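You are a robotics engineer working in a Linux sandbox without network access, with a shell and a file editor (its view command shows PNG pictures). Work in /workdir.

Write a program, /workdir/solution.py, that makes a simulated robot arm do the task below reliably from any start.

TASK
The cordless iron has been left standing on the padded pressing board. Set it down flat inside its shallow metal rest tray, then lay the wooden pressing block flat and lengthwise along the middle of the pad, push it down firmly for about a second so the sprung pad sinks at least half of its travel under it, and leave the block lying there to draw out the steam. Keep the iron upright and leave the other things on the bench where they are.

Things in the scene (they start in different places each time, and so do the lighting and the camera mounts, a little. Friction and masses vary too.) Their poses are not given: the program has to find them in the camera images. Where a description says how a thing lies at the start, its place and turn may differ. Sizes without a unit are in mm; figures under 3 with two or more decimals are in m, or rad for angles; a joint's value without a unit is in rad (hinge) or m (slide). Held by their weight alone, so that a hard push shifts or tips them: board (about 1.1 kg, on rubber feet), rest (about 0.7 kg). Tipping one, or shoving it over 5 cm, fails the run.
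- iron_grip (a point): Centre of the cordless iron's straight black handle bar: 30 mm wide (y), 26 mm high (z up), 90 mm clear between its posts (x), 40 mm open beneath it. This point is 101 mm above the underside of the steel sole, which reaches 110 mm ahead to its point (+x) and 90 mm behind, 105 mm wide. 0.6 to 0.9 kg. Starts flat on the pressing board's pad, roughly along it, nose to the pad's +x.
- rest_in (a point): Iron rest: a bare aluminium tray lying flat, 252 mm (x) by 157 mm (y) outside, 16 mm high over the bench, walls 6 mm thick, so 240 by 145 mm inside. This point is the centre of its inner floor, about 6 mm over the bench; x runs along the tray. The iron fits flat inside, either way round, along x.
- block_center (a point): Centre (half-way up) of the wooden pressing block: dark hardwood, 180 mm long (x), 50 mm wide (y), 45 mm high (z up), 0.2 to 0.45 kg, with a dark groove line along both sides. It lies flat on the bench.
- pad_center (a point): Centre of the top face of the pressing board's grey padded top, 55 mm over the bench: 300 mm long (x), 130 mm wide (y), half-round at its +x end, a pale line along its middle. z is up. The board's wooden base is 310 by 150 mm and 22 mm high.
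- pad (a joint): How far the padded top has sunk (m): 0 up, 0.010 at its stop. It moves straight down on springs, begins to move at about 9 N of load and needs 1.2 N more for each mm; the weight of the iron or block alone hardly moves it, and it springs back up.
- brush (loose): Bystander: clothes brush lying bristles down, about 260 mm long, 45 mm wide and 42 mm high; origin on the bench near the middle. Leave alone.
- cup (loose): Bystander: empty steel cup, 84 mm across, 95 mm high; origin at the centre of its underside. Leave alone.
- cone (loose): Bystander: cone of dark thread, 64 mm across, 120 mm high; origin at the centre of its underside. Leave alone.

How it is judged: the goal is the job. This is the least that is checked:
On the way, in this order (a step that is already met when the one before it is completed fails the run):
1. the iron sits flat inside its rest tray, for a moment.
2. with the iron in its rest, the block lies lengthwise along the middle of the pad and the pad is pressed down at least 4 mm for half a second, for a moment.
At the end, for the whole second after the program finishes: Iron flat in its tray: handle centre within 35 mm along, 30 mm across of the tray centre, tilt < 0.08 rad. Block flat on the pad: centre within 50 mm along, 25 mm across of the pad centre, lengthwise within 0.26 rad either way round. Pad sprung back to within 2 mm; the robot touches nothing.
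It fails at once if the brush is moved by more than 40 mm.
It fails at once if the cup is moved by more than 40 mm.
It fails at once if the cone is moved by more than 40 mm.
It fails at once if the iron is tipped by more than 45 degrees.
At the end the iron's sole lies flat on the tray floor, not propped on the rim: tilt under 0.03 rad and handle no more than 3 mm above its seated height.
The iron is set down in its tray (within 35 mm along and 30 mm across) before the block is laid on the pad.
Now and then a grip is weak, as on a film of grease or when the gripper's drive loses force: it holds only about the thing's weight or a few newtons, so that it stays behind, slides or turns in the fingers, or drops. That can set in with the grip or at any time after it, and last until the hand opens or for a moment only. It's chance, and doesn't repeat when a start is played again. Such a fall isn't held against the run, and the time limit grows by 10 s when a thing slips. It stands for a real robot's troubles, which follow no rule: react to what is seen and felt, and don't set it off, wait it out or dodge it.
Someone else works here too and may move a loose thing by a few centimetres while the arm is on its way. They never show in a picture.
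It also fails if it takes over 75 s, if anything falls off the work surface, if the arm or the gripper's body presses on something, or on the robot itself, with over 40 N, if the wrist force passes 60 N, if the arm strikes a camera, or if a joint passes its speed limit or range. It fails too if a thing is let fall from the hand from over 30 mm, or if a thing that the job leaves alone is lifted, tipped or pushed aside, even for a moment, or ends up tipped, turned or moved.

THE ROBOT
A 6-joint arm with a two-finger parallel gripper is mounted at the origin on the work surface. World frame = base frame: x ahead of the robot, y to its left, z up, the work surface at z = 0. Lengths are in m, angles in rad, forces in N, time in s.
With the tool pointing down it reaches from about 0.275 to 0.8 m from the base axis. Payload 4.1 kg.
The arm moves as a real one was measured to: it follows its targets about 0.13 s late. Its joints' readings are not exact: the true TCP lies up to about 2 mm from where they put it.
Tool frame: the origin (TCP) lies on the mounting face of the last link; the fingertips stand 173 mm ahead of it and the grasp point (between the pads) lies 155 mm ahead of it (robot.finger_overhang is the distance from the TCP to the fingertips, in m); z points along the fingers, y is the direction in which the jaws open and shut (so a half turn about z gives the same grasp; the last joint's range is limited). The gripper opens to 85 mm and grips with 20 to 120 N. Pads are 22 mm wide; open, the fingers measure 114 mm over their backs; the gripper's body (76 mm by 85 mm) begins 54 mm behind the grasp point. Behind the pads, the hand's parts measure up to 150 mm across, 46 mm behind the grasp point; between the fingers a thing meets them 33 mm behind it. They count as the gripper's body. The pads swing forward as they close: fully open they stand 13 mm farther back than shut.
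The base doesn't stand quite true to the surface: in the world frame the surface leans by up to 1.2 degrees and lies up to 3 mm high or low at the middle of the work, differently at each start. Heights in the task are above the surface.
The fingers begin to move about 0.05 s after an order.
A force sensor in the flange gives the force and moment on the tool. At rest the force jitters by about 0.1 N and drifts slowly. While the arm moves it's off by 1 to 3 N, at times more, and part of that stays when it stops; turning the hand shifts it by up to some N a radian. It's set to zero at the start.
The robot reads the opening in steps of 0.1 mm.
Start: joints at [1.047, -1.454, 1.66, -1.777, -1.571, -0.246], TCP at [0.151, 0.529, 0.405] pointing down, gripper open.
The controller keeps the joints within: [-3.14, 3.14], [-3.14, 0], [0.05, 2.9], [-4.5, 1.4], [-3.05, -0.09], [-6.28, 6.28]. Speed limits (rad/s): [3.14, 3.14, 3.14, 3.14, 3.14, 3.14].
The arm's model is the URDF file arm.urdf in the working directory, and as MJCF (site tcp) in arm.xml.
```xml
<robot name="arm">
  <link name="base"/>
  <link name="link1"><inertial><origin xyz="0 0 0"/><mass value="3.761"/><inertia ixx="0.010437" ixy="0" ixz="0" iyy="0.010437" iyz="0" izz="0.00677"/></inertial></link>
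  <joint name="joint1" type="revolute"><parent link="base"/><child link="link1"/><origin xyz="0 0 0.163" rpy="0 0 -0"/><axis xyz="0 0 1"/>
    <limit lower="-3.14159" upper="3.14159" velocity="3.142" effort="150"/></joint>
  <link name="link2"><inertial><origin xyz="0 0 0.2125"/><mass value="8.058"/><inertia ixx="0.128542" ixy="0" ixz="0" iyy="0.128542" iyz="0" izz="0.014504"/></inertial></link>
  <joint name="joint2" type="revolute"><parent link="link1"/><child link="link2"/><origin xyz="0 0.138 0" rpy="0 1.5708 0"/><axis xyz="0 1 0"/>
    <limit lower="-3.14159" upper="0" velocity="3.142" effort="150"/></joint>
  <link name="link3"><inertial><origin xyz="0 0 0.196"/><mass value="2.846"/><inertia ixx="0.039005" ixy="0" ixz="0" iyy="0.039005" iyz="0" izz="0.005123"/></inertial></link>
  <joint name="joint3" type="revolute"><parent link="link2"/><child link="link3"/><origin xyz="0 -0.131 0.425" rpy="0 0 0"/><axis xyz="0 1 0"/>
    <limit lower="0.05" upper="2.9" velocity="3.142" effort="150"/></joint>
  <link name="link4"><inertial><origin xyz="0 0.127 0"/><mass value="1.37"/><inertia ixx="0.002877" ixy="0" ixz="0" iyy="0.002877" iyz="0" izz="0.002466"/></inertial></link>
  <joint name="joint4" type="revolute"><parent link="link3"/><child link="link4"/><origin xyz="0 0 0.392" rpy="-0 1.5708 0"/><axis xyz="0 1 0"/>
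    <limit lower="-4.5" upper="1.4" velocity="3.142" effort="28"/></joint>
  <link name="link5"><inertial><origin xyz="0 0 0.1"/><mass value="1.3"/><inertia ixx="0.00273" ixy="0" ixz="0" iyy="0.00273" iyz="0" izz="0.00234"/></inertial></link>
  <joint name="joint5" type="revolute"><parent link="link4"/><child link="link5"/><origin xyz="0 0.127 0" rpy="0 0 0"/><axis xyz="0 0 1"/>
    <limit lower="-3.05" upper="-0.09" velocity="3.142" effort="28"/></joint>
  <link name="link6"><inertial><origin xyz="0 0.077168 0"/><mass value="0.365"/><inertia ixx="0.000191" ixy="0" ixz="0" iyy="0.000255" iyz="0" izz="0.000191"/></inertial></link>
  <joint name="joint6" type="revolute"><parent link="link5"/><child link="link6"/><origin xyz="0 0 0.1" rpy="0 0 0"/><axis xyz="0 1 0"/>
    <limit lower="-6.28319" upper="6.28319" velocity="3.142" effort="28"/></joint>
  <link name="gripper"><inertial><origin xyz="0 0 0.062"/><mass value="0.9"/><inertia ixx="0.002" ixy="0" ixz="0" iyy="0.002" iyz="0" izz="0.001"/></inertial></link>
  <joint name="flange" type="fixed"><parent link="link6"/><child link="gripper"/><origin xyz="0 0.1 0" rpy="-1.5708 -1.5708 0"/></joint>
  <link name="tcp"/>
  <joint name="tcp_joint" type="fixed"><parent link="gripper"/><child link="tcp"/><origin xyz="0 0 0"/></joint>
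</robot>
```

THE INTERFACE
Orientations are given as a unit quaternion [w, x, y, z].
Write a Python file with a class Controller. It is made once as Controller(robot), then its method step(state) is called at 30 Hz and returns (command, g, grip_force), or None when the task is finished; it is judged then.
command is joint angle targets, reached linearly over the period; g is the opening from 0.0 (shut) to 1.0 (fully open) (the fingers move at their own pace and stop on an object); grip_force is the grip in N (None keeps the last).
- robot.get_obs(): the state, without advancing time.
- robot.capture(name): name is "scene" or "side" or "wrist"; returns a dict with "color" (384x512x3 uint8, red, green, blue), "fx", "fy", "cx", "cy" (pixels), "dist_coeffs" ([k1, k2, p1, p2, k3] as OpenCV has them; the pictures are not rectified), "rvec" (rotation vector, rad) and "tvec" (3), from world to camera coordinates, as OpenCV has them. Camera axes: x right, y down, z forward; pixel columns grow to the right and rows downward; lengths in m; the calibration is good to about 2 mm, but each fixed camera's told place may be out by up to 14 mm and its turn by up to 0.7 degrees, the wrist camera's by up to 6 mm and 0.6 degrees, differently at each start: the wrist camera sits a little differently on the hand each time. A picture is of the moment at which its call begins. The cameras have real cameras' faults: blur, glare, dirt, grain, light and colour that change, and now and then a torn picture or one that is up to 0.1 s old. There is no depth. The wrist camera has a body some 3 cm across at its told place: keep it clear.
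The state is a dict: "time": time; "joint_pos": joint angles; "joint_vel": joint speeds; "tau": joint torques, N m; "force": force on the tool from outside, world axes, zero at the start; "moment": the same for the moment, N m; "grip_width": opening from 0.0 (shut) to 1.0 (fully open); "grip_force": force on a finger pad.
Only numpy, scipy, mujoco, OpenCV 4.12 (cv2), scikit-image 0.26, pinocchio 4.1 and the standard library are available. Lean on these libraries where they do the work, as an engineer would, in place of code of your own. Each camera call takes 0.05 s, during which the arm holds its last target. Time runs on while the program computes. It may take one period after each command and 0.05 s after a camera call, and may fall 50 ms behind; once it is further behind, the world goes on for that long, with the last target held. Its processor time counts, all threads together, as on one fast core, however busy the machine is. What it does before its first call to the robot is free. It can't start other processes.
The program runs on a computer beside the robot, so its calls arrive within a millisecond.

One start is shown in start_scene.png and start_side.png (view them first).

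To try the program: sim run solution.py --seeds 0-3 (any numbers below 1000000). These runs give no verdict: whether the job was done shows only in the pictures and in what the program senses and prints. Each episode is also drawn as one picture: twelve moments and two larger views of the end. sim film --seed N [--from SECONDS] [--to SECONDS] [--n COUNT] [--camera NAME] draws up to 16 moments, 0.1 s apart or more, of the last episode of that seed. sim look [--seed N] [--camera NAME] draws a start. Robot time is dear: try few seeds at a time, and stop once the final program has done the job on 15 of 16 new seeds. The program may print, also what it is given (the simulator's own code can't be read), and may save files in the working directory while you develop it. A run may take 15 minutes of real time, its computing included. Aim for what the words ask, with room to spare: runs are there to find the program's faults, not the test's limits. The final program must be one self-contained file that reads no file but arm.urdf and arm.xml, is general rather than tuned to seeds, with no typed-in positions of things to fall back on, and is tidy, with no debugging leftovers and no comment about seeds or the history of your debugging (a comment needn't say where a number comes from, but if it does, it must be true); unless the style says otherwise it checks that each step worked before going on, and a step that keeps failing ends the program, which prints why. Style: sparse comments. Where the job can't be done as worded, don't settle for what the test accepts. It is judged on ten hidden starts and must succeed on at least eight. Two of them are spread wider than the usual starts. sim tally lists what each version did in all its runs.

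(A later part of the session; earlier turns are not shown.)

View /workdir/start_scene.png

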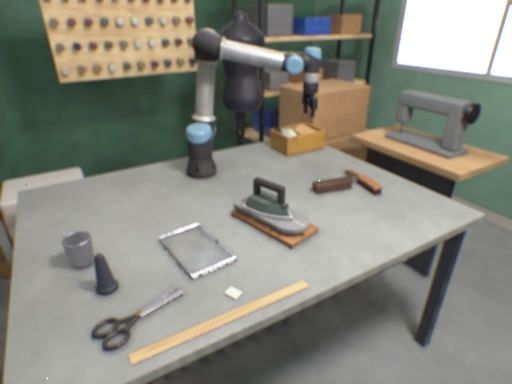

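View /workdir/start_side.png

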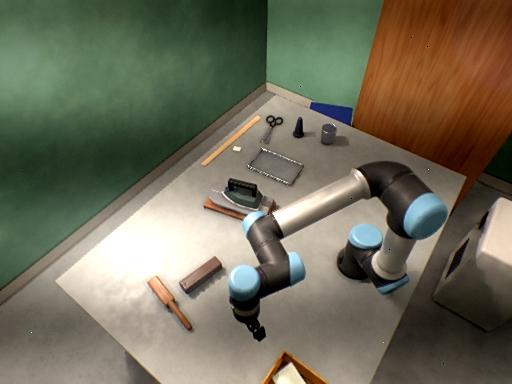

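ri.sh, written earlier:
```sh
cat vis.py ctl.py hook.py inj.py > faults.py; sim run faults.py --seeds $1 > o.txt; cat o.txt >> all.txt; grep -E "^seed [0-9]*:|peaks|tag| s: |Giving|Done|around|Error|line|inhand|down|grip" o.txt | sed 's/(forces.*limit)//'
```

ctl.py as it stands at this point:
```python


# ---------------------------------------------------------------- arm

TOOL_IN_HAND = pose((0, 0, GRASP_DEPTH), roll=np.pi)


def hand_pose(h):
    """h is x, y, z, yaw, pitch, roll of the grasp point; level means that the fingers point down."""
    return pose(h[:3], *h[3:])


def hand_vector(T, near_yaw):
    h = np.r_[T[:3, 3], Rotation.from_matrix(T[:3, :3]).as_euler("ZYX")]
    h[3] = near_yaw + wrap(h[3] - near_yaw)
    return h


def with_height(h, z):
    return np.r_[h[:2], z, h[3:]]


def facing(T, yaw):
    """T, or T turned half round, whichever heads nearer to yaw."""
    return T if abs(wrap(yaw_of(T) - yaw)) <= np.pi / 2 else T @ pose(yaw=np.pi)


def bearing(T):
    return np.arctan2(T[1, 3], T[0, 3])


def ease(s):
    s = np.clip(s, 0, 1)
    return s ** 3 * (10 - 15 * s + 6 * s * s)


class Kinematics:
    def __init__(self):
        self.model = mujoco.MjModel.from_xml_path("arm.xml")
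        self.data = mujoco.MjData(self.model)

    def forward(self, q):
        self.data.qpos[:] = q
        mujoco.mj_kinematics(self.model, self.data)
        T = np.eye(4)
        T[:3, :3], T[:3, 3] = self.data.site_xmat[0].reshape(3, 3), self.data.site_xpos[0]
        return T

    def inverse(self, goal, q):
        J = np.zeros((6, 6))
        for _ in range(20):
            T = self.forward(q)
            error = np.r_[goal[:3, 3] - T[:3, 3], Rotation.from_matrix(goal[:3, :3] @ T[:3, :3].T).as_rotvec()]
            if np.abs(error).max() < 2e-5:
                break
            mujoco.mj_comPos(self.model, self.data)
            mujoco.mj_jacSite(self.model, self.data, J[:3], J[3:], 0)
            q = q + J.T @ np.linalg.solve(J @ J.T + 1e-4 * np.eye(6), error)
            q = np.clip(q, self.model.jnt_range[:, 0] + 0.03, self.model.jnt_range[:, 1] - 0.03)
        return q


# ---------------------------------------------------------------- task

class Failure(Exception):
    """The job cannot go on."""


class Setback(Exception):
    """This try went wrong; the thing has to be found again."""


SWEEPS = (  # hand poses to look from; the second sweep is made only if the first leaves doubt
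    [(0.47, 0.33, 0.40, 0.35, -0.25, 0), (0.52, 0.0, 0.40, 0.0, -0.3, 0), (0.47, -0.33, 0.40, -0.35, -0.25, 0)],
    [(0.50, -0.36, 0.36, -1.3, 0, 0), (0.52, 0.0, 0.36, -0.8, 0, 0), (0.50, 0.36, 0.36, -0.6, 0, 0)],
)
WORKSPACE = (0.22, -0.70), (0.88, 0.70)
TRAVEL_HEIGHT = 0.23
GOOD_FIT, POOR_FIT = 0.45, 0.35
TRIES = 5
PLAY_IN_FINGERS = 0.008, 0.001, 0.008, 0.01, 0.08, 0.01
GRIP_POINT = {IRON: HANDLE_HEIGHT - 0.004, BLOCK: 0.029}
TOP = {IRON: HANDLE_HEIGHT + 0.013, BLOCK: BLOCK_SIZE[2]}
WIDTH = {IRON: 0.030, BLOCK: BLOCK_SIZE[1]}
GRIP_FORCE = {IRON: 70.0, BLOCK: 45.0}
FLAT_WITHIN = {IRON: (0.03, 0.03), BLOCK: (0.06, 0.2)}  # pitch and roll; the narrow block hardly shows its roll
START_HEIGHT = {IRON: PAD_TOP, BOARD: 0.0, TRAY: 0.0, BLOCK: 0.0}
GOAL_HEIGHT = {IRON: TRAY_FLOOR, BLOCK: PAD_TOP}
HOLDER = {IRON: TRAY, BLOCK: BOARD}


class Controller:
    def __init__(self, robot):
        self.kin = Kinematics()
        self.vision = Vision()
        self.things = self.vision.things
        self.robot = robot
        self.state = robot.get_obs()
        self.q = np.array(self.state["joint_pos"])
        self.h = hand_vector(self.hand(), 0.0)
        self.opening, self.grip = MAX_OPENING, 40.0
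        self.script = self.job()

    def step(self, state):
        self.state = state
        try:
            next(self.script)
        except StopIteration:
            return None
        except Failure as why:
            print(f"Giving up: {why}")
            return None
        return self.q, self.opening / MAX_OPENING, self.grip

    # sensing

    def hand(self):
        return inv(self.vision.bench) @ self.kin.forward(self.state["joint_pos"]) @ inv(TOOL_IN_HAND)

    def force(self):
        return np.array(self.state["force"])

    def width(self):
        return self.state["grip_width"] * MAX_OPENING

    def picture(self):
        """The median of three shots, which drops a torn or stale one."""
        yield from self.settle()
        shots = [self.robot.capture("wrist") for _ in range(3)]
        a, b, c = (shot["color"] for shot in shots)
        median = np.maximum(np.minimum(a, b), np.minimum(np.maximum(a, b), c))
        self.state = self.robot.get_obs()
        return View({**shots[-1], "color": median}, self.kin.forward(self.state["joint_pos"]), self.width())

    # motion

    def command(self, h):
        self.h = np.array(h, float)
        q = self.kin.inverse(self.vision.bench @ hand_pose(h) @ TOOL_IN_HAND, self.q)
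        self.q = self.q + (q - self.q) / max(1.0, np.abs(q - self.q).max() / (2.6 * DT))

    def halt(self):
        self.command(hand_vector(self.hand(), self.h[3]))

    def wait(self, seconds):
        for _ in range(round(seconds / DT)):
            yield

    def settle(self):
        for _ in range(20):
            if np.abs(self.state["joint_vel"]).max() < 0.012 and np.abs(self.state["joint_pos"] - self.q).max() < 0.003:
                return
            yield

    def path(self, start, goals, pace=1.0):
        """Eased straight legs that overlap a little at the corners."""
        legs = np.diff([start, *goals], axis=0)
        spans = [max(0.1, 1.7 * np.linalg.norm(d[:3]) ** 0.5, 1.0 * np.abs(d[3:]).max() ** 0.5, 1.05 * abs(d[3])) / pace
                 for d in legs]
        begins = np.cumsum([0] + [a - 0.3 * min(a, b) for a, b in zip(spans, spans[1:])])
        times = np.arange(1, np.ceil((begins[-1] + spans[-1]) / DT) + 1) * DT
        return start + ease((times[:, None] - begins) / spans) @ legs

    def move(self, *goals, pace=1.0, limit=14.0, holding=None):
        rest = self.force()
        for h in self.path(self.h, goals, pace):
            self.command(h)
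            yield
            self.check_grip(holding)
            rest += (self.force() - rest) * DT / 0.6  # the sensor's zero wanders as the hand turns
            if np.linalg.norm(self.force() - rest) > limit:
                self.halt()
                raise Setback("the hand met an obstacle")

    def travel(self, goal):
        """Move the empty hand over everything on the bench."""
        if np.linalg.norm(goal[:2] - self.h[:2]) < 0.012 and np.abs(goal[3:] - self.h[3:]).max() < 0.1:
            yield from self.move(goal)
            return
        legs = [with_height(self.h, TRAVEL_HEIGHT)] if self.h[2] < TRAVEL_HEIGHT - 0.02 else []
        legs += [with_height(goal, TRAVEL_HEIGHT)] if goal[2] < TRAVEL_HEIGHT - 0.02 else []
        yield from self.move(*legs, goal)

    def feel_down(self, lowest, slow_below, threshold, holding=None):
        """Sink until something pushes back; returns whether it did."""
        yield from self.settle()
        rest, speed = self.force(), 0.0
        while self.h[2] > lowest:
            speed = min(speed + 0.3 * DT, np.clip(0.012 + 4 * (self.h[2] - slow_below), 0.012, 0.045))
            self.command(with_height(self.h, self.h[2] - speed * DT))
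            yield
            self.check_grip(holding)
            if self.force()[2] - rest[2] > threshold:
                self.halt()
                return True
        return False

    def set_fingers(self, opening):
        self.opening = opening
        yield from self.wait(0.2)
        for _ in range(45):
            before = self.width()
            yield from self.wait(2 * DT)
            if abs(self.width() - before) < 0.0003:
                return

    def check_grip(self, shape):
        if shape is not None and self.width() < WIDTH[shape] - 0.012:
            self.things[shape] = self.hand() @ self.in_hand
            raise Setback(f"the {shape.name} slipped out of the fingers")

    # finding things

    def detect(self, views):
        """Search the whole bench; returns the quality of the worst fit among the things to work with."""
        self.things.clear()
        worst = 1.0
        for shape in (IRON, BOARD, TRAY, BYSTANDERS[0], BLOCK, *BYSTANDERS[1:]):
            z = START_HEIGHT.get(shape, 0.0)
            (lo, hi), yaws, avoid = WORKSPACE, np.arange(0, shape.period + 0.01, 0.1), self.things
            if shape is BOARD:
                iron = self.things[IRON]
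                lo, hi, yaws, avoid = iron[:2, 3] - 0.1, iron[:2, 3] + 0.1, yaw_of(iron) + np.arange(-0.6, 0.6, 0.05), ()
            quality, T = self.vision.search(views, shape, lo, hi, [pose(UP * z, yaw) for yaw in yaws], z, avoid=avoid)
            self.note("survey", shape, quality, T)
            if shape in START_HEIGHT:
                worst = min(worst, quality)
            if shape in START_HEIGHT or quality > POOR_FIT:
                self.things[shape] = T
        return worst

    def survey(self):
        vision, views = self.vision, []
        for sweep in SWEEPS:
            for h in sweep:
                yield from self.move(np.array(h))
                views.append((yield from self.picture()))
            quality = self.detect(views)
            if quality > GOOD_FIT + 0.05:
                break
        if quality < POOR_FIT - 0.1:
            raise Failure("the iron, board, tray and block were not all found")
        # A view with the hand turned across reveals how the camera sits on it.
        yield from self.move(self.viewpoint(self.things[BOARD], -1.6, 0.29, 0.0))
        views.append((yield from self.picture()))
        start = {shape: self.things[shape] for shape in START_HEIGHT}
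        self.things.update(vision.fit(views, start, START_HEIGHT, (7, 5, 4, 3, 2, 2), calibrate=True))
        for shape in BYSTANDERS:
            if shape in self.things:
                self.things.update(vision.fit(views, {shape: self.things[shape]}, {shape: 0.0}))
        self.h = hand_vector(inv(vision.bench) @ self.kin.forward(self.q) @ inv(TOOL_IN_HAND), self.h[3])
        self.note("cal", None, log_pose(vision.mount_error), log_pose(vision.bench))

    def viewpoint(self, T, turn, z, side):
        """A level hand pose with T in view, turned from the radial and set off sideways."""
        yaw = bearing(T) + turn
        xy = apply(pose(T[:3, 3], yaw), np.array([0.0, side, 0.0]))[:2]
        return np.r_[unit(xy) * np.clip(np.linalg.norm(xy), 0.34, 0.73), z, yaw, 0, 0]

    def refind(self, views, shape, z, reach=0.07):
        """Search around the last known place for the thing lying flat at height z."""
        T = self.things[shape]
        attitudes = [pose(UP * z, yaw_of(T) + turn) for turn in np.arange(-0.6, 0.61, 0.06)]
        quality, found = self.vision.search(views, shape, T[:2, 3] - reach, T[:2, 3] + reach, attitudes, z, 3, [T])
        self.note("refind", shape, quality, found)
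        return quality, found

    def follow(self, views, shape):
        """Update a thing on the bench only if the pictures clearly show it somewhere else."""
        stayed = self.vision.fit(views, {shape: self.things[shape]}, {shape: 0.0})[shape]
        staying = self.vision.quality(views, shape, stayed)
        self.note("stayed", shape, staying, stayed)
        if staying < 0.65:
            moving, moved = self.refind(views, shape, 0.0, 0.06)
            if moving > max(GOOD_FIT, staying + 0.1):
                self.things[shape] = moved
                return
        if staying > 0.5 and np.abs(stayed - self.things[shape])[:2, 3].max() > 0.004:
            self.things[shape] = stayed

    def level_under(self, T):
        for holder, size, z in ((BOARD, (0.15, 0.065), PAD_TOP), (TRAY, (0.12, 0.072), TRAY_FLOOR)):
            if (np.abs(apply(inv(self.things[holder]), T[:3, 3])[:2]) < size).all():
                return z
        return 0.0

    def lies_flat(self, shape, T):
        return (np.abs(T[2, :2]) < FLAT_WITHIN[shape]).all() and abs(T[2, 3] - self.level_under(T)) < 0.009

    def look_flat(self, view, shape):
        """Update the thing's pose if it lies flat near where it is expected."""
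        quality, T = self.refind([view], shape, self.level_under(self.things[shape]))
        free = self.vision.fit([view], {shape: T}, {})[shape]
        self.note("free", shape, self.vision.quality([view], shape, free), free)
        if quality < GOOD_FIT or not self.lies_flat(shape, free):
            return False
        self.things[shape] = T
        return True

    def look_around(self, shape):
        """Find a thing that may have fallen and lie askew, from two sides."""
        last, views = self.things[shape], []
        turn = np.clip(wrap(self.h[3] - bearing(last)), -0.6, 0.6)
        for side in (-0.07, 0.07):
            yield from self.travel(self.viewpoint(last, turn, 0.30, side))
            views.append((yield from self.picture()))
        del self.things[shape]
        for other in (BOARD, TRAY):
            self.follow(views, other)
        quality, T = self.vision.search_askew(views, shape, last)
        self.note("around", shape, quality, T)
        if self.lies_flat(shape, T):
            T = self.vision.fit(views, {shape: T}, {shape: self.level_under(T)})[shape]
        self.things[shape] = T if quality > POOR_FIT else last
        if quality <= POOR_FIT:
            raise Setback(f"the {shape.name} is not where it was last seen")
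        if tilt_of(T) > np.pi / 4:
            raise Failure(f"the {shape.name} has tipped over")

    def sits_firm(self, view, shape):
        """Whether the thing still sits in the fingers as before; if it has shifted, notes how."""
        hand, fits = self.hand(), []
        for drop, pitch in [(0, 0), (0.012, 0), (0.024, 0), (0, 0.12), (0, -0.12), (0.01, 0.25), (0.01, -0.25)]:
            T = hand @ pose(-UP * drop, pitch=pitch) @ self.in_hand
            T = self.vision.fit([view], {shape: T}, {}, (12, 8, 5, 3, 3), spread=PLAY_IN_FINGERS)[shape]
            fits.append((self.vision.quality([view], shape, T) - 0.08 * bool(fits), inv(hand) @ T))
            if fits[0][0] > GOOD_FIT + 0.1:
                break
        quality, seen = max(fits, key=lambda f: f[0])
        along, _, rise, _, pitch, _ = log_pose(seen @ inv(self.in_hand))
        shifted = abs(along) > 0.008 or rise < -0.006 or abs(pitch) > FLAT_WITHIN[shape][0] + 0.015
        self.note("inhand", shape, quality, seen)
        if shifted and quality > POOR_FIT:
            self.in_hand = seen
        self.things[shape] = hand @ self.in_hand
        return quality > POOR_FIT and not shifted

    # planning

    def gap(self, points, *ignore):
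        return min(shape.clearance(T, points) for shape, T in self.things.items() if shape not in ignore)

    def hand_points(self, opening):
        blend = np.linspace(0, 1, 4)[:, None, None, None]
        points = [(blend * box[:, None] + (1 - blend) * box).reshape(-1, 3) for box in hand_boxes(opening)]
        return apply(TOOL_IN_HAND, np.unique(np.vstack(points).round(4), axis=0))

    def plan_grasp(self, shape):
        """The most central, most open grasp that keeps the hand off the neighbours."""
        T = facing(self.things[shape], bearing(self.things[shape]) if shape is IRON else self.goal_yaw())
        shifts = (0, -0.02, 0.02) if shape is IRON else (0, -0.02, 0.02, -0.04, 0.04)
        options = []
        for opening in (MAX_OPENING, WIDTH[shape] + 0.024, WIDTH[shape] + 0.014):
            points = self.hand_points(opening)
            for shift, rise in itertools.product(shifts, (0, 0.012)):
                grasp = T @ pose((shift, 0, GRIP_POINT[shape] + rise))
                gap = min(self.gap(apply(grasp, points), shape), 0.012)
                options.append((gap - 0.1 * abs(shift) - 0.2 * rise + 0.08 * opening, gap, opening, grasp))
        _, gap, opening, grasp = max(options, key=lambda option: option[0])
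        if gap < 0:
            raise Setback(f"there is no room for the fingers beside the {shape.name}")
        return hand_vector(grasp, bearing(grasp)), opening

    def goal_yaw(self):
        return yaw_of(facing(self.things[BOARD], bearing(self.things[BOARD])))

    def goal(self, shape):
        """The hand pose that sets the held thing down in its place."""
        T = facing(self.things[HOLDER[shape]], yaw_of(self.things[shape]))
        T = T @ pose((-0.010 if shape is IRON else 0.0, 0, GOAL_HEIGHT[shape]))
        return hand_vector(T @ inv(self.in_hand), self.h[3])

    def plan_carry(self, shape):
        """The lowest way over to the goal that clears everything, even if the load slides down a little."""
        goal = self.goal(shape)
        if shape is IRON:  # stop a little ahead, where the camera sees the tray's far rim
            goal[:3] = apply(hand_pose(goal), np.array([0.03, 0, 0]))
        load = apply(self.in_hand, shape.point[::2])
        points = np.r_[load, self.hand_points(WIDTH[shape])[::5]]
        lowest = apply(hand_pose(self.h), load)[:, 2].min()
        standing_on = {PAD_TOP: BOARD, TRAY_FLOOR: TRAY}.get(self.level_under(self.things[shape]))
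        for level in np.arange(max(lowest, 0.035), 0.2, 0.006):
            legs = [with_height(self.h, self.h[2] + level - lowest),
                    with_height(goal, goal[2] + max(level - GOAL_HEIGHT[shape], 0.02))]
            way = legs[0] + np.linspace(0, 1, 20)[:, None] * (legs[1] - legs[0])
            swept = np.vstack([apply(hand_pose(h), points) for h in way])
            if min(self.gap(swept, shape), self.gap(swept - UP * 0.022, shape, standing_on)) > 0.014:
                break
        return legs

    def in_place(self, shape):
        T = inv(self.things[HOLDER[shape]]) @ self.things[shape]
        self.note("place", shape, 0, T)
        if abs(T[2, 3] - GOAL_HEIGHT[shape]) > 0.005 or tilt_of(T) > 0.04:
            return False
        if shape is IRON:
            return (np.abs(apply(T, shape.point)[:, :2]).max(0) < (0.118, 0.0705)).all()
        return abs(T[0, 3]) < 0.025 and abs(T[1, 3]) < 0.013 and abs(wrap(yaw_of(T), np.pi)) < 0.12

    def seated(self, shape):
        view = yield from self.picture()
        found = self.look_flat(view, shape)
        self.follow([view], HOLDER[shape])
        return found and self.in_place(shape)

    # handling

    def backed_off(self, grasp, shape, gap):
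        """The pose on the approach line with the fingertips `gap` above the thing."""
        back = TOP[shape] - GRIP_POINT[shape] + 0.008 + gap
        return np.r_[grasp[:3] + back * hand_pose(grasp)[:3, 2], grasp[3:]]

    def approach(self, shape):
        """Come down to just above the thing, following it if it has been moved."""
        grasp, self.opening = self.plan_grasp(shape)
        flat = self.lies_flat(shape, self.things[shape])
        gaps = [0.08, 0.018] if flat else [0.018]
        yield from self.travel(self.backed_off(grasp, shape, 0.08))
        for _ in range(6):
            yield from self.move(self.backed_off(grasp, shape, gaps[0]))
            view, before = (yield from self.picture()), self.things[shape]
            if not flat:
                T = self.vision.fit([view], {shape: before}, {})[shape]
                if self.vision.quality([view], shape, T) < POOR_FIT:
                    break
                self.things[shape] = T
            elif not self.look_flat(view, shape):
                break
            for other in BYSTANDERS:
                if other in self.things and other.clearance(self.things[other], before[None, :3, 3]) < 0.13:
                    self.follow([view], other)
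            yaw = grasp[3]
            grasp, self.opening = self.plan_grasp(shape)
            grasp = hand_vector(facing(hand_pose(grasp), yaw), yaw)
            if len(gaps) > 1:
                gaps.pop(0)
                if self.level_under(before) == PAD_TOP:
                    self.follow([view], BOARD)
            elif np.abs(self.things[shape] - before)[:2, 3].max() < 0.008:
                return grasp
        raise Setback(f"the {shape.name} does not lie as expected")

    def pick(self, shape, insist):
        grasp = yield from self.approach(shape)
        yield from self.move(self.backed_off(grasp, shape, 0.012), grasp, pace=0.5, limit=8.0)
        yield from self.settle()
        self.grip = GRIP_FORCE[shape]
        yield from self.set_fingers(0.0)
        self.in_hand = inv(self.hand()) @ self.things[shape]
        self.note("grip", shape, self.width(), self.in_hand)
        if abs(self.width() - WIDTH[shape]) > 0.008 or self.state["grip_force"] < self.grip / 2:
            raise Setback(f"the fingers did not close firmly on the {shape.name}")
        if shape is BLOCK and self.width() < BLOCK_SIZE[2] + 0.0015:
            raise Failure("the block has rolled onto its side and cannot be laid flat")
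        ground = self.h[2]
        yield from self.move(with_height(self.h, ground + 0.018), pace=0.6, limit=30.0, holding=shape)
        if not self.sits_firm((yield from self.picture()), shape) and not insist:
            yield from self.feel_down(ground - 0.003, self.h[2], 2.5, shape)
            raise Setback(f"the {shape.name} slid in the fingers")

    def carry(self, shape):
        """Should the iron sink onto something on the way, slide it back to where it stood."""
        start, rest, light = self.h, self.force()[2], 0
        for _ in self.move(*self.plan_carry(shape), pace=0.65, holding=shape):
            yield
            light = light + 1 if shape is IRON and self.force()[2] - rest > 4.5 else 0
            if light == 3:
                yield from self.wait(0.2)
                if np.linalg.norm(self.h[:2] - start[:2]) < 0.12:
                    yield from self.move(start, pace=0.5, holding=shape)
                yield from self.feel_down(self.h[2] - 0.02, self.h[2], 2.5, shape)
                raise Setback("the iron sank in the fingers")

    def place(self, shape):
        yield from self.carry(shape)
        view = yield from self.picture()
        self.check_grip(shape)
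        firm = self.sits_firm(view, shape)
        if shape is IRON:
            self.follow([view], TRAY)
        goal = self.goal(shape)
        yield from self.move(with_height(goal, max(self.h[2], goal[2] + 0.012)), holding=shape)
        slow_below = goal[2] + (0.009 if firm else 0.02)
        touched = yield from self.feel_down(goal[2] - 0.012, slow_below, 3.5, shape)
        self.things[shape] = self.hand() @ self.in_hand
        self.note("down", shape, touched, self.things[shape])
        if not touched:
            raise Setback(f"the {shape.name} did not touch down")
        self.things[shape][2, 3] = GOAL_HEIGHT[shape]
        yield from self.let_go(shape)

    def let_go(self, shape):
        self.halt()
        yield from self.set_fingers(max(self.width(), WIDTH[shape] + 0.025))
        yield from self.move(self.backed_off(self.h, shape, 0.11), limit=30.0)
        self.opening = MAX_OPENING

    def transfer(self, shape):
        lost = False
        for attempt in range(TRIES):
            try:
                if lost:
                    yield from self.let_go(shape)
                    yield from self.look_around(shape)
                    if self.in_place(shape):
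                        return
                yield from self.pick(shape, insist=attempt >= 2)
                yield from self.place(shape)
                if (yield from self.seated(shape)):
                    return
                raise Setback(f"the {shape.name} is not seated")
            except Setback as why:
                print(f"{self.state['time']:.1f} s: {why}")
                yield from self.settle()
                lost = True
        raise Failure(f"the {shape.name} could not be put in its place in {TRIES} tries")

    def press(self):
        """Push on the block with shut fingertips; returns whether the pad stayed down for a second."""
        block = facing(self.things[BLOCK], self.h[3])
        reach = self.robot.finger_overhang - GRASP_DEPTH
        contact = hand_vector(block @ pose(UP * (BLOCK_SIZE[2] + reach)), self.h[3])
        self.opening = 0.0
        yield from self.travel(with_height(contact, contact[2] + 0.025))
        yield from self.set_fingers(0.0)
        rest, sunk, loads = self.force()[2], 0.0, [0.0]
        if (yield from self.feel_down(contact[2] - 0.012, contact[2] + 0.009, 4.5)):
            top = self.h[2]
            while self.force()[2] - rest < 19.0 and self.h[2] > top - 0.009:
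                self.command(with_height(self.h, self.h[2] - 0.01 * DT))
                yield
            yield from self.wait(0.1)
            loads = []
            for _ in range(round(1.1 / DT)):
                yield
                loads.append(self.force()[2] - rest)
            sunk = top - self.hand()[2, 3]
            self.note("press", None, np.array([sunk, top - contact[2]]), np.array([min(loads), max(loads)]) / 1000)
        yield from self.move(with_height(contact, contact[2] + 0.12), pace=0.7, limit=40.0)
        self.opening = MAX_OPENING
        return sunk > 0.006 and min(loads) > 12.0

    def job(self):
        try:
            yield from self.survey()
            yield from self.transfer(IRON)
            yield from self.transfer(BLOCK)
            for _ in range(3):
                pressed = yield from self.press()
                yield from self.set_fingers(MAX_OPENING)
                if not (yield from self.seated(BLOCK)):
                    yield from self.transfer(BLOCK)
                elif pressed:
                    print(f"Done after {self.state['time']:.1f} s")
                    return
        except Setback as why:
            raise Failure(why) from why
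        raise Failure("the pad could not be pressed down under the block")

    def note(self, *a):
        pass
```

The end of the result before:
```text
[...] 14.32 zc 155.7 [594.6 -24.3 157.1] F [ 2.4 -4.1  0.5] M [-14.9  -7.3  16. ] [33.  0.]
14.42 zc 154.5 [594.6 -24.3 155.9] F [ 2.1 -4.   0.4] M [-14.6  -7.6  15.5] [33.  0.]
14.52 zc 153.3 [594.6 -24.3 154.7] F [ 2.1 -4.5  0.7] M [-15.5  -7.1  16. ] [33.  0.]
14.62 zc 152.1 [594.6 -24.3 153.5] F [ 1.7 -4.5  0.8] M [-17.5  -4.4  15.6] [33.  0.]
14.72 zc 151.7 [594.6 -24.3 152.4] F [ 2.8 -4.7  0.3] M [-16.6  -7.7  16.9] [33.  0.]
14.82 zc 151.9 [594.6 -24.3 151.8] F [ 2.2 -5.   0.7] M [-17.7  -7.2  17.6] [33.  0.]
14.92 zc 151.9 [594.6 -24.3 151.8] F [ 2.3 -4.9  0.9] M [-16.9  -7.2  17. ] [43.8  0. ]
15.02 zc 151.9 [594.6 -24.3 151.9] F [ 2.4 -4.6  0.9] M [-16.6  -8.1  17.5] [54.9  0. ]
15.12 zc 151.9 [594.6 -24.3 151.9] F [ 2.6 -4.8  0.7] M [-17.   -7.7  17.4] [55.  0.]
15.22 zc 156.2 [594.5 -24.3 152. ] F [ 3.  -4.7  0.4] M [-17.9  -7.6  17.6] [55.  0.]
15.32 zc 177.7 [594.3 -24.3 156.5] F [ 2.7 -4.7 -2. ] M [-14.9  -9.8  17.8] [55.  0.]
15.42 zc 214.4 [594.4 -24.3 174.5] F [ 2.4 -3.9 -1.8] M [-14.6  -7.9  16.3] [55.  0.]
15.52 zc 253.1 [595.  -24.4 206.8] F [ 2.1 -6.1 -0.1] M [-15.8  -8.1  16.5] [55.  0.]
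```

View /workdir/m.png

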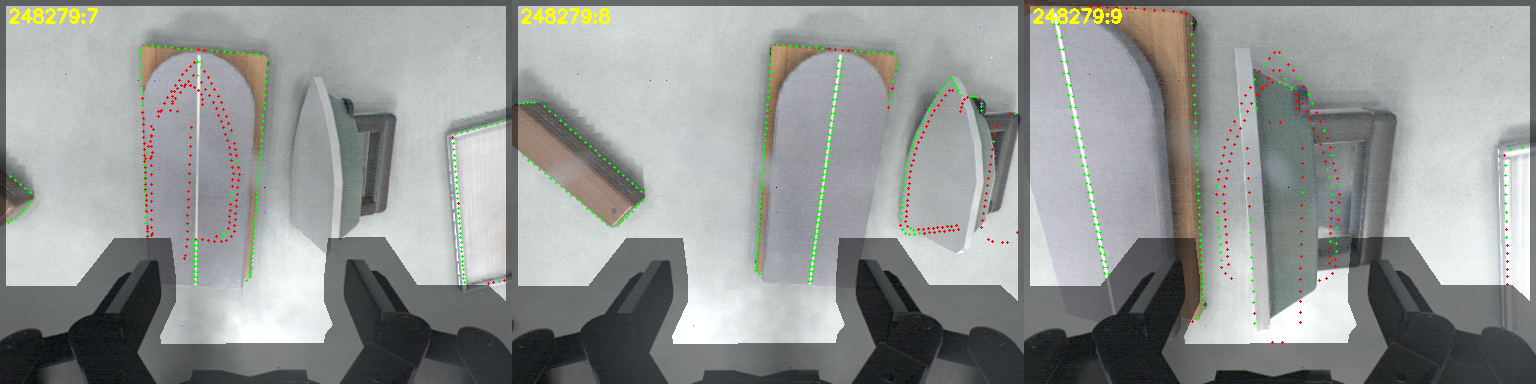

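```bash
cd /workdir; python - <<'E'
def rep(s,a,b):
    assert a in s,a
    return s.replace(a,b)
s=open('ctl.py').read()
s=rep(s,'''    def sits_firm(self, view, shape):
        """Whether the thing still sits in the fingers as before; if it has shifted, notes how."""''','''    def slippage(self, view, shape):
        """How far the thing has shifted in the fingers: under 1 is within the noise, 1 if it can't be seen."""''')
a=s.index("        shifted = abs(along)");b=s.index("    # planning")
s=s[:a]+'''        shift = max(abs(along) / 0.008, -rise / 0.006, abs(pitch) / (FLAT_WITHIN[shape][0] + 0.015))
        self.note("inhand", shape, quality, seen)
        if shift > 1 and quality > POOR_FIT:
            self.in_hand = seen
        self.things[shape] = hand @ self.in_hand
        return shift if quality > POOR_FIT else 1.0

'''+s[b:]
s=rep(s,"def pick(self, shape, insist):","def pick(self, shape, tolerance):")
s=rep(s,"if not self.sits_firm((yield from self.picture()), shape) and not insist:","if self.slippage((yield from self.picture()), shape) >= tolerance:")
s=rep(s,"insist=attempt >= 2","tolerance=1 if attempt < 2 else 2")
s=rep(s,"firm = self.sits_firm(view, shape)","firm = self.slippage(view, shape) < 1")
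a=s.index("        if self.lies_flat(shape, T):\n            T = self.vision.fit(views");b=s.index("    def slippage")
s=s[:a]+'''        if quality < GOOD_FIT:
            self.things[shape] = last
            raise Setback(f"the {shape.name} was not found upright near where it was last seen")
        if tilt_of(T) > np.pi / 4:
            raise Failure(f"the {shape.name} has tipped over")
        if self.lies_flat(shape, T):
            T = self.vision.fit(views, {shape: T}, {shape: self.level_under(T)})[shape]
        self.things[shape] = T

'''+s[b:]
s=rep(s,"if self.vision.quality([view], shape, T) < POOR_FIT:","if self.vision.quality([view], shape, T) < GOOD_FIT:")
s=rep(s,"        self.script = self.job()","        self.in_hand = np.eye(4)  # the held thing's pose in the hand frame\n        self.script = self.job()")
s=rep(s,"TRIES = 5","TRIES = 6")
open('ctl.py','w').write(s)
E
cat > build.py <<'E'
s=open('vis.py').read()+open('ctl.py').read()
s=s.replace("\n    def note(self, *a):\n        pass\n","")
open('solution.py','w').write(''.join(l for l in s.splitlines(True) if 'self.note(' not in l))
E
python build.py; awk 'length>120{print FILENAME": "FNR" "length}' solution.py; sed -n '/^# -* task/,$p' solution.py
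cat > plan.txt <<'E'
PLAN.update({229905:('off',BLOCK,0,.069,1.57),233057:('off',BLOCK,0.16,0,0)})
E
sh ri.sh 2,3
```

```text
solution.py: 337 123
solution.py: 401 121
solution.py: 683 121
# ---------------------------------------------------------------- task

class Failure(Exception):
    """The job cannot go on."""


class Setback(Exception):
    """This try went wrong; the thing has to be found again."""


SWEEPS = (  # hand poses to look from; the second sweep is made only if the first leaves doubt
    [(0.47, 0.33, 0.40, 0.35, -0.25, 0), (0.52, 0.0, 0.40, 0.0, -0.3, 0), (0.47, -0.33, 0.40, -0.35, -0.25, 0)],
    [(0.50, -0.36, 0.36, -1.3, 0, 0), (0.52, 0.0, 0.36, -0.8, 0, 0), (0.50, 0.36, 0.36, -0.6, 0, 0)],
)
WORKSPACE = (0.22, -0.70), (0.88, 0.70)
TRAVEL_HEIGHT = 0.23
GOOD_FIT, POOR_FIT = 0.45, 0.35
TRIES = 6
PLAY_IN_FINGERS = 0.008, 0.001, 0.008, 0.01, 0.08, 0.01
GRIP_POINT = {IRON: HANDLE_HEIGHT - 0.004, BLOCK: 0.029}
TOP = {IRON: HANDLE_HEIGHT + 0.013, BLOCK: BLOCK_SIZE[2]}
WIDTH = {IRON: 0.030, BLOCK: BLOCK_SIZE[1]}
GRIP_FORCE = {IRON: 70.0, BLOCK: 45.0}
FLAT_WITHIN = {IRON: (0.03, 0.03), BLOCK: (0.06, 0.2)}  # pitch and roll; the narrow block hardly shows its roll
START_HEIGHT = {IRON: PAD_TOP, BOARD: 0.0, TRAY: 0.0, BLOCK: 0.0}
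GOAL_HEIGHT = {IRON: TRAY_FLOOR, BLOCK: PAD_TOP}
HOLDER = {IRON: TRAY, BLOCK: BOARD}


class Controller:
    def __init__(self, robot):
        self.kin = Kinematics()
        self.vision = Vision()
        self.things = self.vision.things
        self.robot = robot
        self.state = robot.get_obs()
        self.q = np.array(self.state["joint_pos"])
        self.h = hand_vector(self.hand(), 0.0)
        self.opening, self.grip = MAX_OPENING, 40.0
        self.in_hand = np.eye(4)  # the held thing's pose in the hand frame
        self.script = self.job()

    def step(self, state):
        self.state = state
        try:
            next(self.script)
        except StopIteration:
            return None
        except Failure as why:
            print(f"Giving up: {why}")
            return None
        return self.q, self.opening / MAX_OPENING, self.grip

    # sensing

    def hand(self):
        return inv(self.vision.bench) @ self.kin.forward(self.state["joint_pos"]) @ inv(TOOL_IN_HAND)

    def force(self):
        return np.array(self.state["force"])

    def width(self):
        return self.state["grip_width"] * MAX_OPENING

    def picture(self):
        """The median of three shots, which drops a torn or stale one."""
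        yield from self.settle()
        shots = [self.robot.capture("wrist") for _ in range(3)]
        a, b, c = (shot["color"] for shot in shots)
        median = np.maximum(np.minimum(a, b), np.minimum(np.maximum(a, b), c))
        self.state = self.robot.get_obs()
        return View({**shots[-1], "color": median}, self.kin.forward(self.state["joint_pos"]), self.width())

    # motion

    def command(self, h):
        self.h = np.array(h, float)
        q = self.kin.inverse(self.vision.bench @ hand_pose(h) @ TOOL_IN_HAND, self.q)
        self.q = self.q + (q - self.q) / max(1.0, np.abs(q - self.q).max() / (2.6 * DT))

    def halt(self):
        self.command(hand_vector(self.hand(), self.h[3]))

    def wait(self, seconds):
        for _ in range(round(seconds / DT)):
            yield

    def settle(self):
        for _ in range(20):
            if np.abs(self.state["joint_vel"]).max() < 0.012 and np.abs(self.state["joint_pos"] - self.q).max() < 0.003:
                return
            yield

    def path(self, start, goals, pace=1.0):
        """Eased straight legs that overlap a little at the corners."""
        legs = np.diff([start, *goals], axis=0)
        spans = [max(0.1, 1.7 * np.linalg.norm(d[:3]) ** 0.5, 1.0 * np.abs(d[3:]).max() ** 0.5, 1.05 * abs(d[3])) / pace
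                 for d in legs]
        begins = np.cumsum([0] + [a - 0.3 * min(a, b) for a, b in zip(spans, spans[1:])])
        times = np.arange(1, np.ceil((begins[-1] + spans[-1]) / DT) + 1) * DT
        return start + ease((times[:, None] - begins) / spans) @ legs

    def move(self, *goals, pace=1.0, limit=14.0, holding=None):
        rest = self.force()
        for h in self.path(self.h, goals, pace):
            self.command(h)
            yield
            self.check_grip(holding)
            rest += (self.force() - rest) * DT / 0.6  # the sensor's zero wanders as the hand turns
            if np.linalg.norm(self.force() - rest) > limit:
                self.halt()
                raise Setback("the hand met an obstacle")

    def travel(self, goal):
        """Move the empty hand over everything on the bench."""
        if np.linalg.norm(goal[:2] - self.h[:2]) < 0.012 and np.abs(goal[3:] - self.h[3:]).max() < 0.1:
            yield from self.move(goal)
            return
        legs = [with_height(self.h, TRAVEL_HEIGHT)] if self.h[2] < TRAVEL_HEIGHT - 0.02 else []
        legs += [with_height(goal, TRAVEL_HEIGHT)] if goal[2] < TRAVEL_HEIGHT - 0.02 else []
        yield from self.move(*legs, goal)

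    def feel_down(self, lowest, slow_below, threshold, holding=None):
        """Sink until something pushes back; returns whether it did."""
        yield from self.settle()
        rest, speed = self.force(), 0.0
        while self.h[2] > lowest:
            speed = min(speed + 0.3 * DT, np.clip(0.012 + 4 * (self.h[2] - slow_below), 0.012, 0.045))
            self.command(with_height(self.h, self.h[2] - speed * DT))
            yield
            self.check_grip(holding)
            if self.force()[2] - rest[2] > threshold:
                self.halt()
                return True
        return False

    def set_fingers(self, opening):
        self.opening = opening
        yield from self.wait(0.2)
        for _ in range(45):
            before = self.width()
            yield from self.wait(2 * DT)
            if abs(self.width() - before) < 0.0003:
                return

    def check_grip(self, shape):
        if shape is not None and self.width() < WIDTH[shape] - 0.012:
            self.things[shape] = self.hand() @ self.in_hand
            raise Setback(f"the {shape.name} slipped out of the fingers")

    # finding things

    def detect(self, views):
        """Search the whole bench; returns the quality of the worst fit among the things to work with."""
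        self.things.clear()
        worst = 1.0
        for shape in (IRON, BOARD, TRAY, BYSTANDERS[0], BLOCK, *BYSTANDERS[1:]):
            z = START_HEIGHT.get(shape, 0.0)
            (lo, hi), yaws, avoid = WORKSPACE, np.arange(0, shape.period + 0.01, 0.1), self.things
            if shape is BOARD:
                iron = self.things[IRON]
                lo, hi, yaws, avoid = iron[:2, 3] - 0.1, iron[:2, 3] + 0.1, yaw_of(iron) + np.arange(-0.6, 0.6, 0.05), ()
            quality, T = self.vision.search(views, shape, lo, hi, [pose(UP * z, yaw) for yaw in yaws], z, avoid=avoid)
            if shape in START_HEIGHT:
                worst = min(worst, quality)
            if shape in START_HEIGHT or quality > POOR_FIT:
                self.things[shape] = T
        return worst

    def survey(self):
        vision, views = self.vision, []
        for sweep in SWEEPS:
            for h in sweep:
                yield from self.move(np.array(h))
                views.append((yield from self.picture()))
            quality = self.detect(views)
            if quality > GOOD_FIT + 0.05:
                break
        if quality < POOR_FIT - 0.1:
            raise Failure("the iron, board, tray and block were not all found")
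        # A view with the hand turned across reveals how the camera sits on it.
        yield from self.move(self.viewpoint(self.things[BOARD], -1.6, 0.29, 0.0))
        views.append((yield from self.picture()))
        start = {shape: self.things[shape] for shape in START_HEIGHT}
        self.things.update(vision.fit(views, start, START_HEIGHT, (7, 5, 4, 3, 2, 2), calibrate=True))
        for shape in BYSTANDERS:
            if shape in self.things:
                self.things.update(vision.fit(views, {shape: self.things[shape]}, {shape: 0.0}))
        self.h = hand_vector(inv(vision.bench) @ self.kin.forward(self.q) @ inv(TOOL_IN_HAND), self.h[3])

    def viewpoint(self, T, turn, z, side):
        """A level hand pose with T in view, turned from the radial and set off sideways."""
        yaw = bearing(T) + turn
        xy = apply(pose(T[:3, 3], yaw), np.array([0.0, side, 0.0]))[:2]
        return np.r_[unit(xy) * np.clip(np.linalg.norm(xy), 0.34, 0.73), z, yaw, 0, 0]

    def refind(self, views, shape, z, reach=0.07):
        """Search around the last known place for the thing lying flat at height z."""
        T = self.things[shape]
        attitudes = [pose(UP * z, yaw_of(T) + turn) for turn in np.arange(-0.6, 0.61, 0.06)]
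        quality, found = self.vision.search(views, shape, T[:2, 3] - reach, T[:2, 3] + reach, attitudes, z, 3, [T])
        return quality, found

    def follow(self, views, shape):
        """Update a thing on the bench only if the pictures clearly show it somewhere else."""
        stayed = self.vision.fit(views, {shape: self.things[shape]}, {shape: 0.0})[shape]
        staying = self.vision.quality(views, shape, stayed)
        if staying < 0.65:
            moving, moved = self.refind(views, shape, 0.0, 0.06)
            if moving > max(GOOD_FIT, staying + 0.1):
                self.things[shape] = moved
                return
        if staying > 0.5 and np.abs(stayed - self.things[shape])[:2, 3].max() > 0.004:
            self.things[shape] = stayed

    def level_under(self, T):
        for holder, size, z in ((BOARD, (0.15, 0.065), PAD_TOP), (TRAY, (0.12, 0.072), TRAY_FLOOR)):
            if (np.abs(apply(inv(self.things[holder]), T[:3, 3])[:2]) < size).all():
                return z
        return 0.0

    def lies_flat(self, shape, T):
        return (np.abs(T[2, :2]) < FLAT_WITHIN[shape]).all() and abs(T[2, 3] - self.level_under(T)) < 0.009

    def look_flat(self, view, shape):
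        """Update the thing's pose if it lies flat near where it is expected."""
        quality, T = self.refind([view], shape, self.level_under(self.things[shape]))
        free = self.vision.fit([view], {shape: T}, {})[shape]
        if quality < GOOD_FIT or not self.lies_flat(shape, free):
            return False
        self.things[shape] = T
        return True

    def look_around(self, shape):
        """Find a thing that may have fallen and lie askew, from two sides."""
        last, views = self.things[shape], []
        turn = np.clip(wrap(self.h[3] - bearing(last)), -0.6, 0.6)
        for side in (-0.07, 0.07):
            yield from self.travel(self.viewpoint(last, turn, 0.30, side))
            views.append((yield from self.picture()))
        del self.things[shape]
        for other in (BOARD, TRAY):
            self.follow(views, other)
        quality, T = self.vision.search_askew(views, shape, last)
        if quality < GOOD_FIT:
            self.things[shape] = last
            raise Setback(f"the {shape.name} was not found upright near where it was last seen")
        if tilt_of(T) > np.pi / 4:
            raise Failure(f"the {shape.name} has tipped over")
        if self.lies_flat(shape, T):
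            T = self.vision.fit(views, {shape: T}, {shape: self.level_under(T)})[shape]
        self.things[shape] = T

    def slippage(self, view, shape):
        """How far the thing has shifted in the fingers: under 1 is within the noise, 1 if it can't be seen."""
        hand, fits = self.hand(), []
        for drop, pitch in [(0, 0), (0.012, 0), (0.024, 0), (0, 0.12), (0, -0.12), (0.01, 0.25), (0.01, -0.25)]:
            T = hand @ pose(-UP * drop, pitch=pitch) @ self.in_hand
            T = self.vision.fit([view], {shape: T}, {}, (12, 8, 5, 3, 3), spread=PLAY_IN_FINGERS)[shape]
            fits.append((self.vision.quality([view], shape, T) - 0.08 * bool(fits), inv(hand) @ T))
            if fits[0][0] > GOOD_FIT + 0.1:
                break
        quality, seen = max(fits, key=lambda f: f[0])
        along, _, rise, _, pitch, _ = log_pose(seen @ inv(self.in_hand))
        shift = max(abs(along) / 0.008, -rise / 0.006, abs(pitch) / (FLAT_WITHIN[shape][0] + 0.015))
        if shift > 1 and quality > POOR_FIT:
            self.in_hand = seen
        self.things[shape] = hand @ self.in_hand
        return shift if quality > POOR_FIT else 1.0

    # planning

    def gap(self, points, *ignore):
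        return min(shape.clearance(T, points) for shape, T in self.things.items() if shape not in ignore)

    def hand_points(self, opening):
        blend = np.linspace(0, 1, 4)[:, None, None, None]
        points = [(blend * box[:, None] + (1 - blend) * box).reshape(-1, 3) for box in hand_boxes(opening)]
        return apply(TOOL_IN_HAND, np.unique(np.vstack(points).round(4), axis=0))

    def plan_grasp(self, shape):
        """The most central, most open grasp that keeps the hand off the neighbours."""
        T = facing(self.things[shape], bearing(self.things[shape]) if shape is IRON else self.goal_yaw())
        shifts = (0, -0.02, 0.02) if shape is IRON else (0, -0.02, 0.02, -0.04, 0.04)
        options = []
        for opening in (MAX_OPENING, WIDTH[shape] + 0.024, WIDTH[shape] + 0.014):
            points = self.hand_points(opening)
            for shift, rise in itertools.product(shifts, (0, 0.012)):
                grasp = T @ pose((shift, 0, GRIP_POINT[shape] + rise))
                gap = min(self.gap(apply(grasp, points), shape), 0.012)
                options.append((gap - 0.1 * abs(shift) - 0.2 * rise + 0.08 * opening, gap, opening, grasp))
        _, gap, opening, grasp = max(options, key=lambda option: option[0])
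        if gap < 0:
            raise Setback(f"there is no room for the fingers beside the {shape.name}")
        return hand_vector(grasp, bearing(grasp)), opening

    def goal_yaw(self):
        return yaw_of(facing(self.things[BOARD], bearing(self.things[BOARD])))

    def goal(self, shape):
        """The hand pose that sets the held thing down in its place."""
        T = facing(self.things[HOLDER[shape]], yaw_of(self.things[shape]))
        T = T @ pose((-0.010 if shape is IRON else 0.0, 0, GOAL_HEIGHT[shape]))
        return hand_vector(T @ inv(self.in_hand), self.h[3])

    def plan_carry(self, shape):
        """The lowest way over to the goal that clears everything, even if the load slides down a little."""
        goal = self.goal(shape)
        if shape is IRON:  # stop a little ahead, where the camera sees the tray's far rim
            goal[:3] = apply(hand_pose(goal), np.array([0.03, 0, 0]))
        load = apply(self.in_hand, shape.point[::2])
        points = np.r_[load, self.hand_points(WIDTH[shape])[::5]]
        lowest = apply(hand_pose(self.h), load)[:, 2].min()
        standing_on = {PAD_TOP: BOARD, TRAY_FLOOR: TRAY}.get(self.level_under(self.things[shape]))
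        for level in np.arange(max(lowest, 0.035), 0.2, 0.006):
            legs = [with_height(self.h, self.h[2] + level - lowest),
                    with_height(goal, goal[2] + max(level - GOAL_HEIGHT[shape], 0.02))]
            way = legs[0] + np.linspace(0, 1, 20)[:, None] * (legs[1] - legs[0])
            swept = np.vstack([apply(hand_pose(h), points) for h in way])
            if min(self.gap(swept, shape), self.gap(swept - UP * 0.022, shape, standing_on)) > 0.014:
                break
        return legs

    def in_place(self, shape):
        T = inv(self.things[HOLDER[shape]]) @ self.things[shape]
        if abs(T[2, 3] - GOAL_HEIGHT[shape]) > 0.005 or tilt_of(T) > 0.04:
            return False
        if shape is IRON:
            return (np.abs(apply(T, shape.point)[:, :2]).max(0) < (0.118, 0.0705)).all()
        return abs(T[0, 3]) < 0.025 and abs(T[1, 3]) < 0.013 and abs(wrap(yaw_of(T), np.pi)) < 0.12

    def seated(self, shape):
        view = yield from self.picture()
        found = self.look_flat(view, shape)
        self.follow([view], HOLDER[shape])
        return found and self.in_place(shape)

    # handling

    def backed_off(self, grasp, shape, gap):
        """The pose on the approach line with the fingertips `gap` above the thing."""
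        back = TOP[shape] - GRIP_POINT[shape] + 0.008 + gap
        return np.r_[grasp[:3] + back * hand_pose(grasp)[:3, 2], grasp[3:]]

    def approach(self, shape):
        """Come down to just above the thing, following it if it has been moved."""
        grasp, self.opening = self.plan_grasp(shape)
        flat = self.lies_flat(shape, self.things[shape])
        gaps = [0.08, 0.018] if flat else [0.018]
        yield from self.travel(self.backed_off(grasp, shape, 0.08))
        for _ in range(6):
            yield from self.move(self.backed_off(grasp, shape, gaps[0]))
            view, before = (yield from self.picture()), self.things[shape]
            if not flat:
                T = self.vision.fit([view], {shape: before}, {})[shape]
                if self.vision.quality([view], shape, T) < GOOD_FIT:
                    break
                self.things[shape] = T
            elif not self.look_flat(view, shape):
                break
            for other in BYSTANDERS:
                if other in self.things and other.clearance(self.things[other], before[None, :3, 3]) < 0.13:
                    self.follow([view], other)
            yaw = grasp[3]
            grasp, self.opening = self.plan_grasp(shape)
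            grasp = hand_vector(facing(hand_pose(grasp), yaw), yaw)
            if len(gaps) > 1:
                gaps.pop(0)
                if self.level_under(before) == PAD_TOP:
                    self.follow([view], BOARD)
            elif np.abs(self.things[shape] - before)[:2, 3].max() < 0.008:
                return grasp
        raise Setback(f"the {shape.name} does not lie as expected")

    def pick(self, shape, tolerance):
        grasp = yield from self.approach(shape)
        yield from self.move(self.backed_off(grasp, shape, 0.012), grasp, pace=0.5, limit=8.0)
        yield from self.settle()
        self.grip = GRIP_FORCE[shape]
        yield from self.set_fingers(0.0)
        self.in_hand = inv(self.hand()) @ self.things[shape]
        if abs(self.width() - WIDTH[shape]) > 0.008 or self.state["grip_force"] < self.grip / 2:
            raise Setback(f"the fingers did not close firmly on the {shape.name}")
        if shape is BLOCK and self.width() < BLOCK_SIZE[2] + 0.0015:
            raise Failure("the block has rolled onto its side and cannot be laid flat")
        ground = self.h[2]
        yield from self.move(with_height(self.h, ground + 0.018), pace=0.6, limit=30.0, holding=shape)
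        if self.slippage((yield from self.picture()), shape) >= tolerance:
            yield from self.feel_down(ground - 0.003, self.h[2], 2.5, shape)
            raise Setback(f"the {shape.name} slid in the fingers")

    def carry(self, shape):
        """Should the iron sink onto something on the way, slide it back to where it stood."""
        start, rest, light = self.h, self.force()[2], 0
        for _ in self.move(*self.plan_carry(shape), pace=0.65, holding=shape):
            yield
            light = light + 1 if shape is IRON and self.force()[2] - rest > 4.5 else 0
            if light == 3:
                yield from self.wait(0.2)
                if np.linalg.norm(self.h[:2] - start[:2]) < 0.12:
                    yield from self.move(start, pace=0.5, holding=shape)
                yield from self.feel_down(self.h[2] - 0.02, self.h[2], 2.5, shape)
                raise Setback("the iron sank in the fingers")

    def place(self, shape):
        yield from self.carry(shape)
        view = yield from self.picture()
        self.check_grip(shape)
        firm = self.slippage(view, shape) < 1
        if shape is IRON:
            self.follow([view], TRAY)
        goal = self.goal(shape)
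        yield from self.move(with_height(goal, max(self.h[2], goal[2] + 0.012)), holding=shape)
        slow_below = goal[2] + (0.009 if firm else 0.02)
        touched = yield from self.feel_down(goal[2] - 0.012, slow_below, 3.5, shape)
        self.things[shape] = self.hand() @ self.in_hand
        if not touched:
            raise Setback(f"the {shape.name} did not touch down")
        self.things[shape][2, 3] = GOAL_HEIGHT[shape]
        yield from self.let_go(shape)

    def let_go(self, shape):
        self.halt()
        yield from self.set_fingers(max(self.width(), WIDTH[shape] + 0.025))
        yield from self.move(self.backed_off(self.h, shape, 0.11), limit=30.0)
        self.opening = MAX_OPENING

    def transfer(self, shape):
        lost = False
        for attempt in range(TRIES):
            try:
                if lost:
                    yield from self.let_go(shape)
                    yield from self.look_around(shape)
                    if self.in_place(shape):
                        return
                yield from self.pick(shape, tolerance=1 if attempt < 2 else 2)
                yield from self.place(shape)
                if (yield from self.seated(shape)):
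                    return
                raise Setback(f"the {shape.name} is not seated")
            except Setback as why:
                print(f"{self.state['time']:.1f} s: {why}")
                yield from self.settle()
                lost = True
        raise Failure(f"the {shape.name} could not be put in its place in {TRIES} tries")

    def press(self):
        """Push on the block with shut fingertips; returns whether the pad stayed down for a second."""
        block = facing(self.things[BLOCK], self.h[3])
        reach = self.robot.finger_overhang - GRASP_DEPTH
        contact = hand_vector(block @ pose(UP * (BLOCK_SIZE[2] + reach)), self.h[3])
        self.opening = 0.0
        yield from self.travel(with_height(contact, contact[2] + 0.025))
        yield from self.set_fingers(0.0)
        rest, sunk, loads = self.force()[2], 0.0, [0.0]
        if (yield from self.feel_down(contact[2] - 0.012, contact[2] + 0.009, 4.5)):
            top = self.h[2]
            while self.force()[2] - rest < 19.0 and self.h[2] > top - 0.009:
                self.command(with_height(self.h, self.h[2] - 0.01 * DT))
                yield
            yield from self.wait(0.1)
            loads = []
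            for _ in range(round(1.1 / DT)):
                yield
                loads.append(self.force()[2] - rest)
            sunk = top - self.hand()[2, 3]
        yield from self.move(with_height(contact, contact[2] + 0.12), pace=0.7, limit=40.0)
        self.opening = MAX_OPENING
        return sunk > 0.006 and min(loads) > 12.0

    def job(self):
        try:
            yield from self.survey()
            yield from self.transfer(IRON)
            yield from self.transfer(BLOCK)
            for _ in range(3):
                pressed = yield from self.press()
                yield from self.set_fingers(MAX_OPENING)
                if not (yield from self.seated(BLOCK)):
                    yield from self.transfer(BLOCK)
                elif pressed:
                    print(f"Done after {self.state['time']:.1f} s")
                    return
        except Setback as why:
            raise Failure(why) from why
        raise Failure("the pad could not be pressed down under the block")
seed 2: stopped at 34.43 s: the force at the wrist passed 60 N (34.43 s, 2.18 s of it while the program computed)
  peaks : {'wrist_N': 90.76, 'joint_speed': 0.82}; upsets: ['rest was moved 19 mm at 13.2 s']
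    tag 233057
    11.6 v5 grip iron 0.029 [ -0.1   0.1 -97.2   0.1   0.4   0. ]
    12.4 v6 inhand iron 0.708 [ -0.1   1.  -97.4  -1.4  -4.7  -4.4]
    14.0 v7 inhand iron 0.587 [ -0.6   0.5 -94.1   3.2   6.5  -1.5]
    17.0 v7 down iron 1.000 [ 515.9 -242.3    5.8 -271.4    1.4    0.6]
    23.0 v10 grip block 0.049 [   -0.     -0.1   -29.2 -3141.6    -0.1     0.4]
    23.7 v11 inhand block 0.752 [   -0.      0.7   -27.7 -3138.1   -10.9     3.3]
    26.4 v12 inhand block 0.722 [    0.4     0.7   -28.7 -3138.4     5.7     3. ]
    28.3 v12 down block 1.000 [ 741.7  -71.6   53.  2938.6   -0.3    0.7]
    29.7 s: the block is not seated
    32.5 v15 around block 0.694 [ 784.   -84.5   30.5 -251.7  374.3 -108.3]
    34.4 s: the hand met an obstacle
seed 3: ran (56.98 s, 2.88 s of it while the program computed)
  peaks : {'wrist_N': 16.17, 'joint_speed': 0.79}; upsets: ['rest was moved 25 mm at 9.9 s']
    tag 229905
    12.1 v5 grip iron 0.029 [ -0.1   0.1 -97.1   0.1   0.2   0.1]
    12.8 v6 inhand iron 0.728 [ -0.    0.5 -96.8  -2.6  -8.3  -2. ]
    14.4 v7 inhand iron 0.598 [ -0.    0.3 -98.6  -0.4 -11.3  -2.7]
    17.6 v7 down iron 1.000 [ 499.1 -266.1    5.7   22.2    1.     1.2]
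    23.5 v10 grip block 0.049 [   -0.1    -0.1   -29.2 -3141.6    -0.3     0.5]
    24.2 v11 inhand block 0.779 [   -0.      0.5   -28.9 -3140.4     2.      2.6]
    28.7 v12 inhand block 0.588 [    0.3     0.3   -28.9 -3140.2    13.5     1.9]
    30.4 v12 down block 1.000 [  566.5    -2.8    54.7 -1530.      0.8     0.7]
    31.8 s: the block is not seated
    35.2 v15 around block 0.856 [ 564.8  100.2    1.4 1615.5   18.9  -17.7]
    41.8 v18 grip block 0.049 [  -0.    -0.2  -29.2 3141.6   -0.1    0.5]
    42.5 v19 inhand block 0.661 [   -1.      0.4   -29.  -3139.1    -8.8     2.7]
    45.9 v20 inhand block 0.512 [   -0.6     0.3   -28.3 -3140.     -8.3     2.2]
    47.8 v20 down block 1.000 [  569.2   -71.8    55.1 -3100.      0.2     1. ]
    Done after 55.6 s
```

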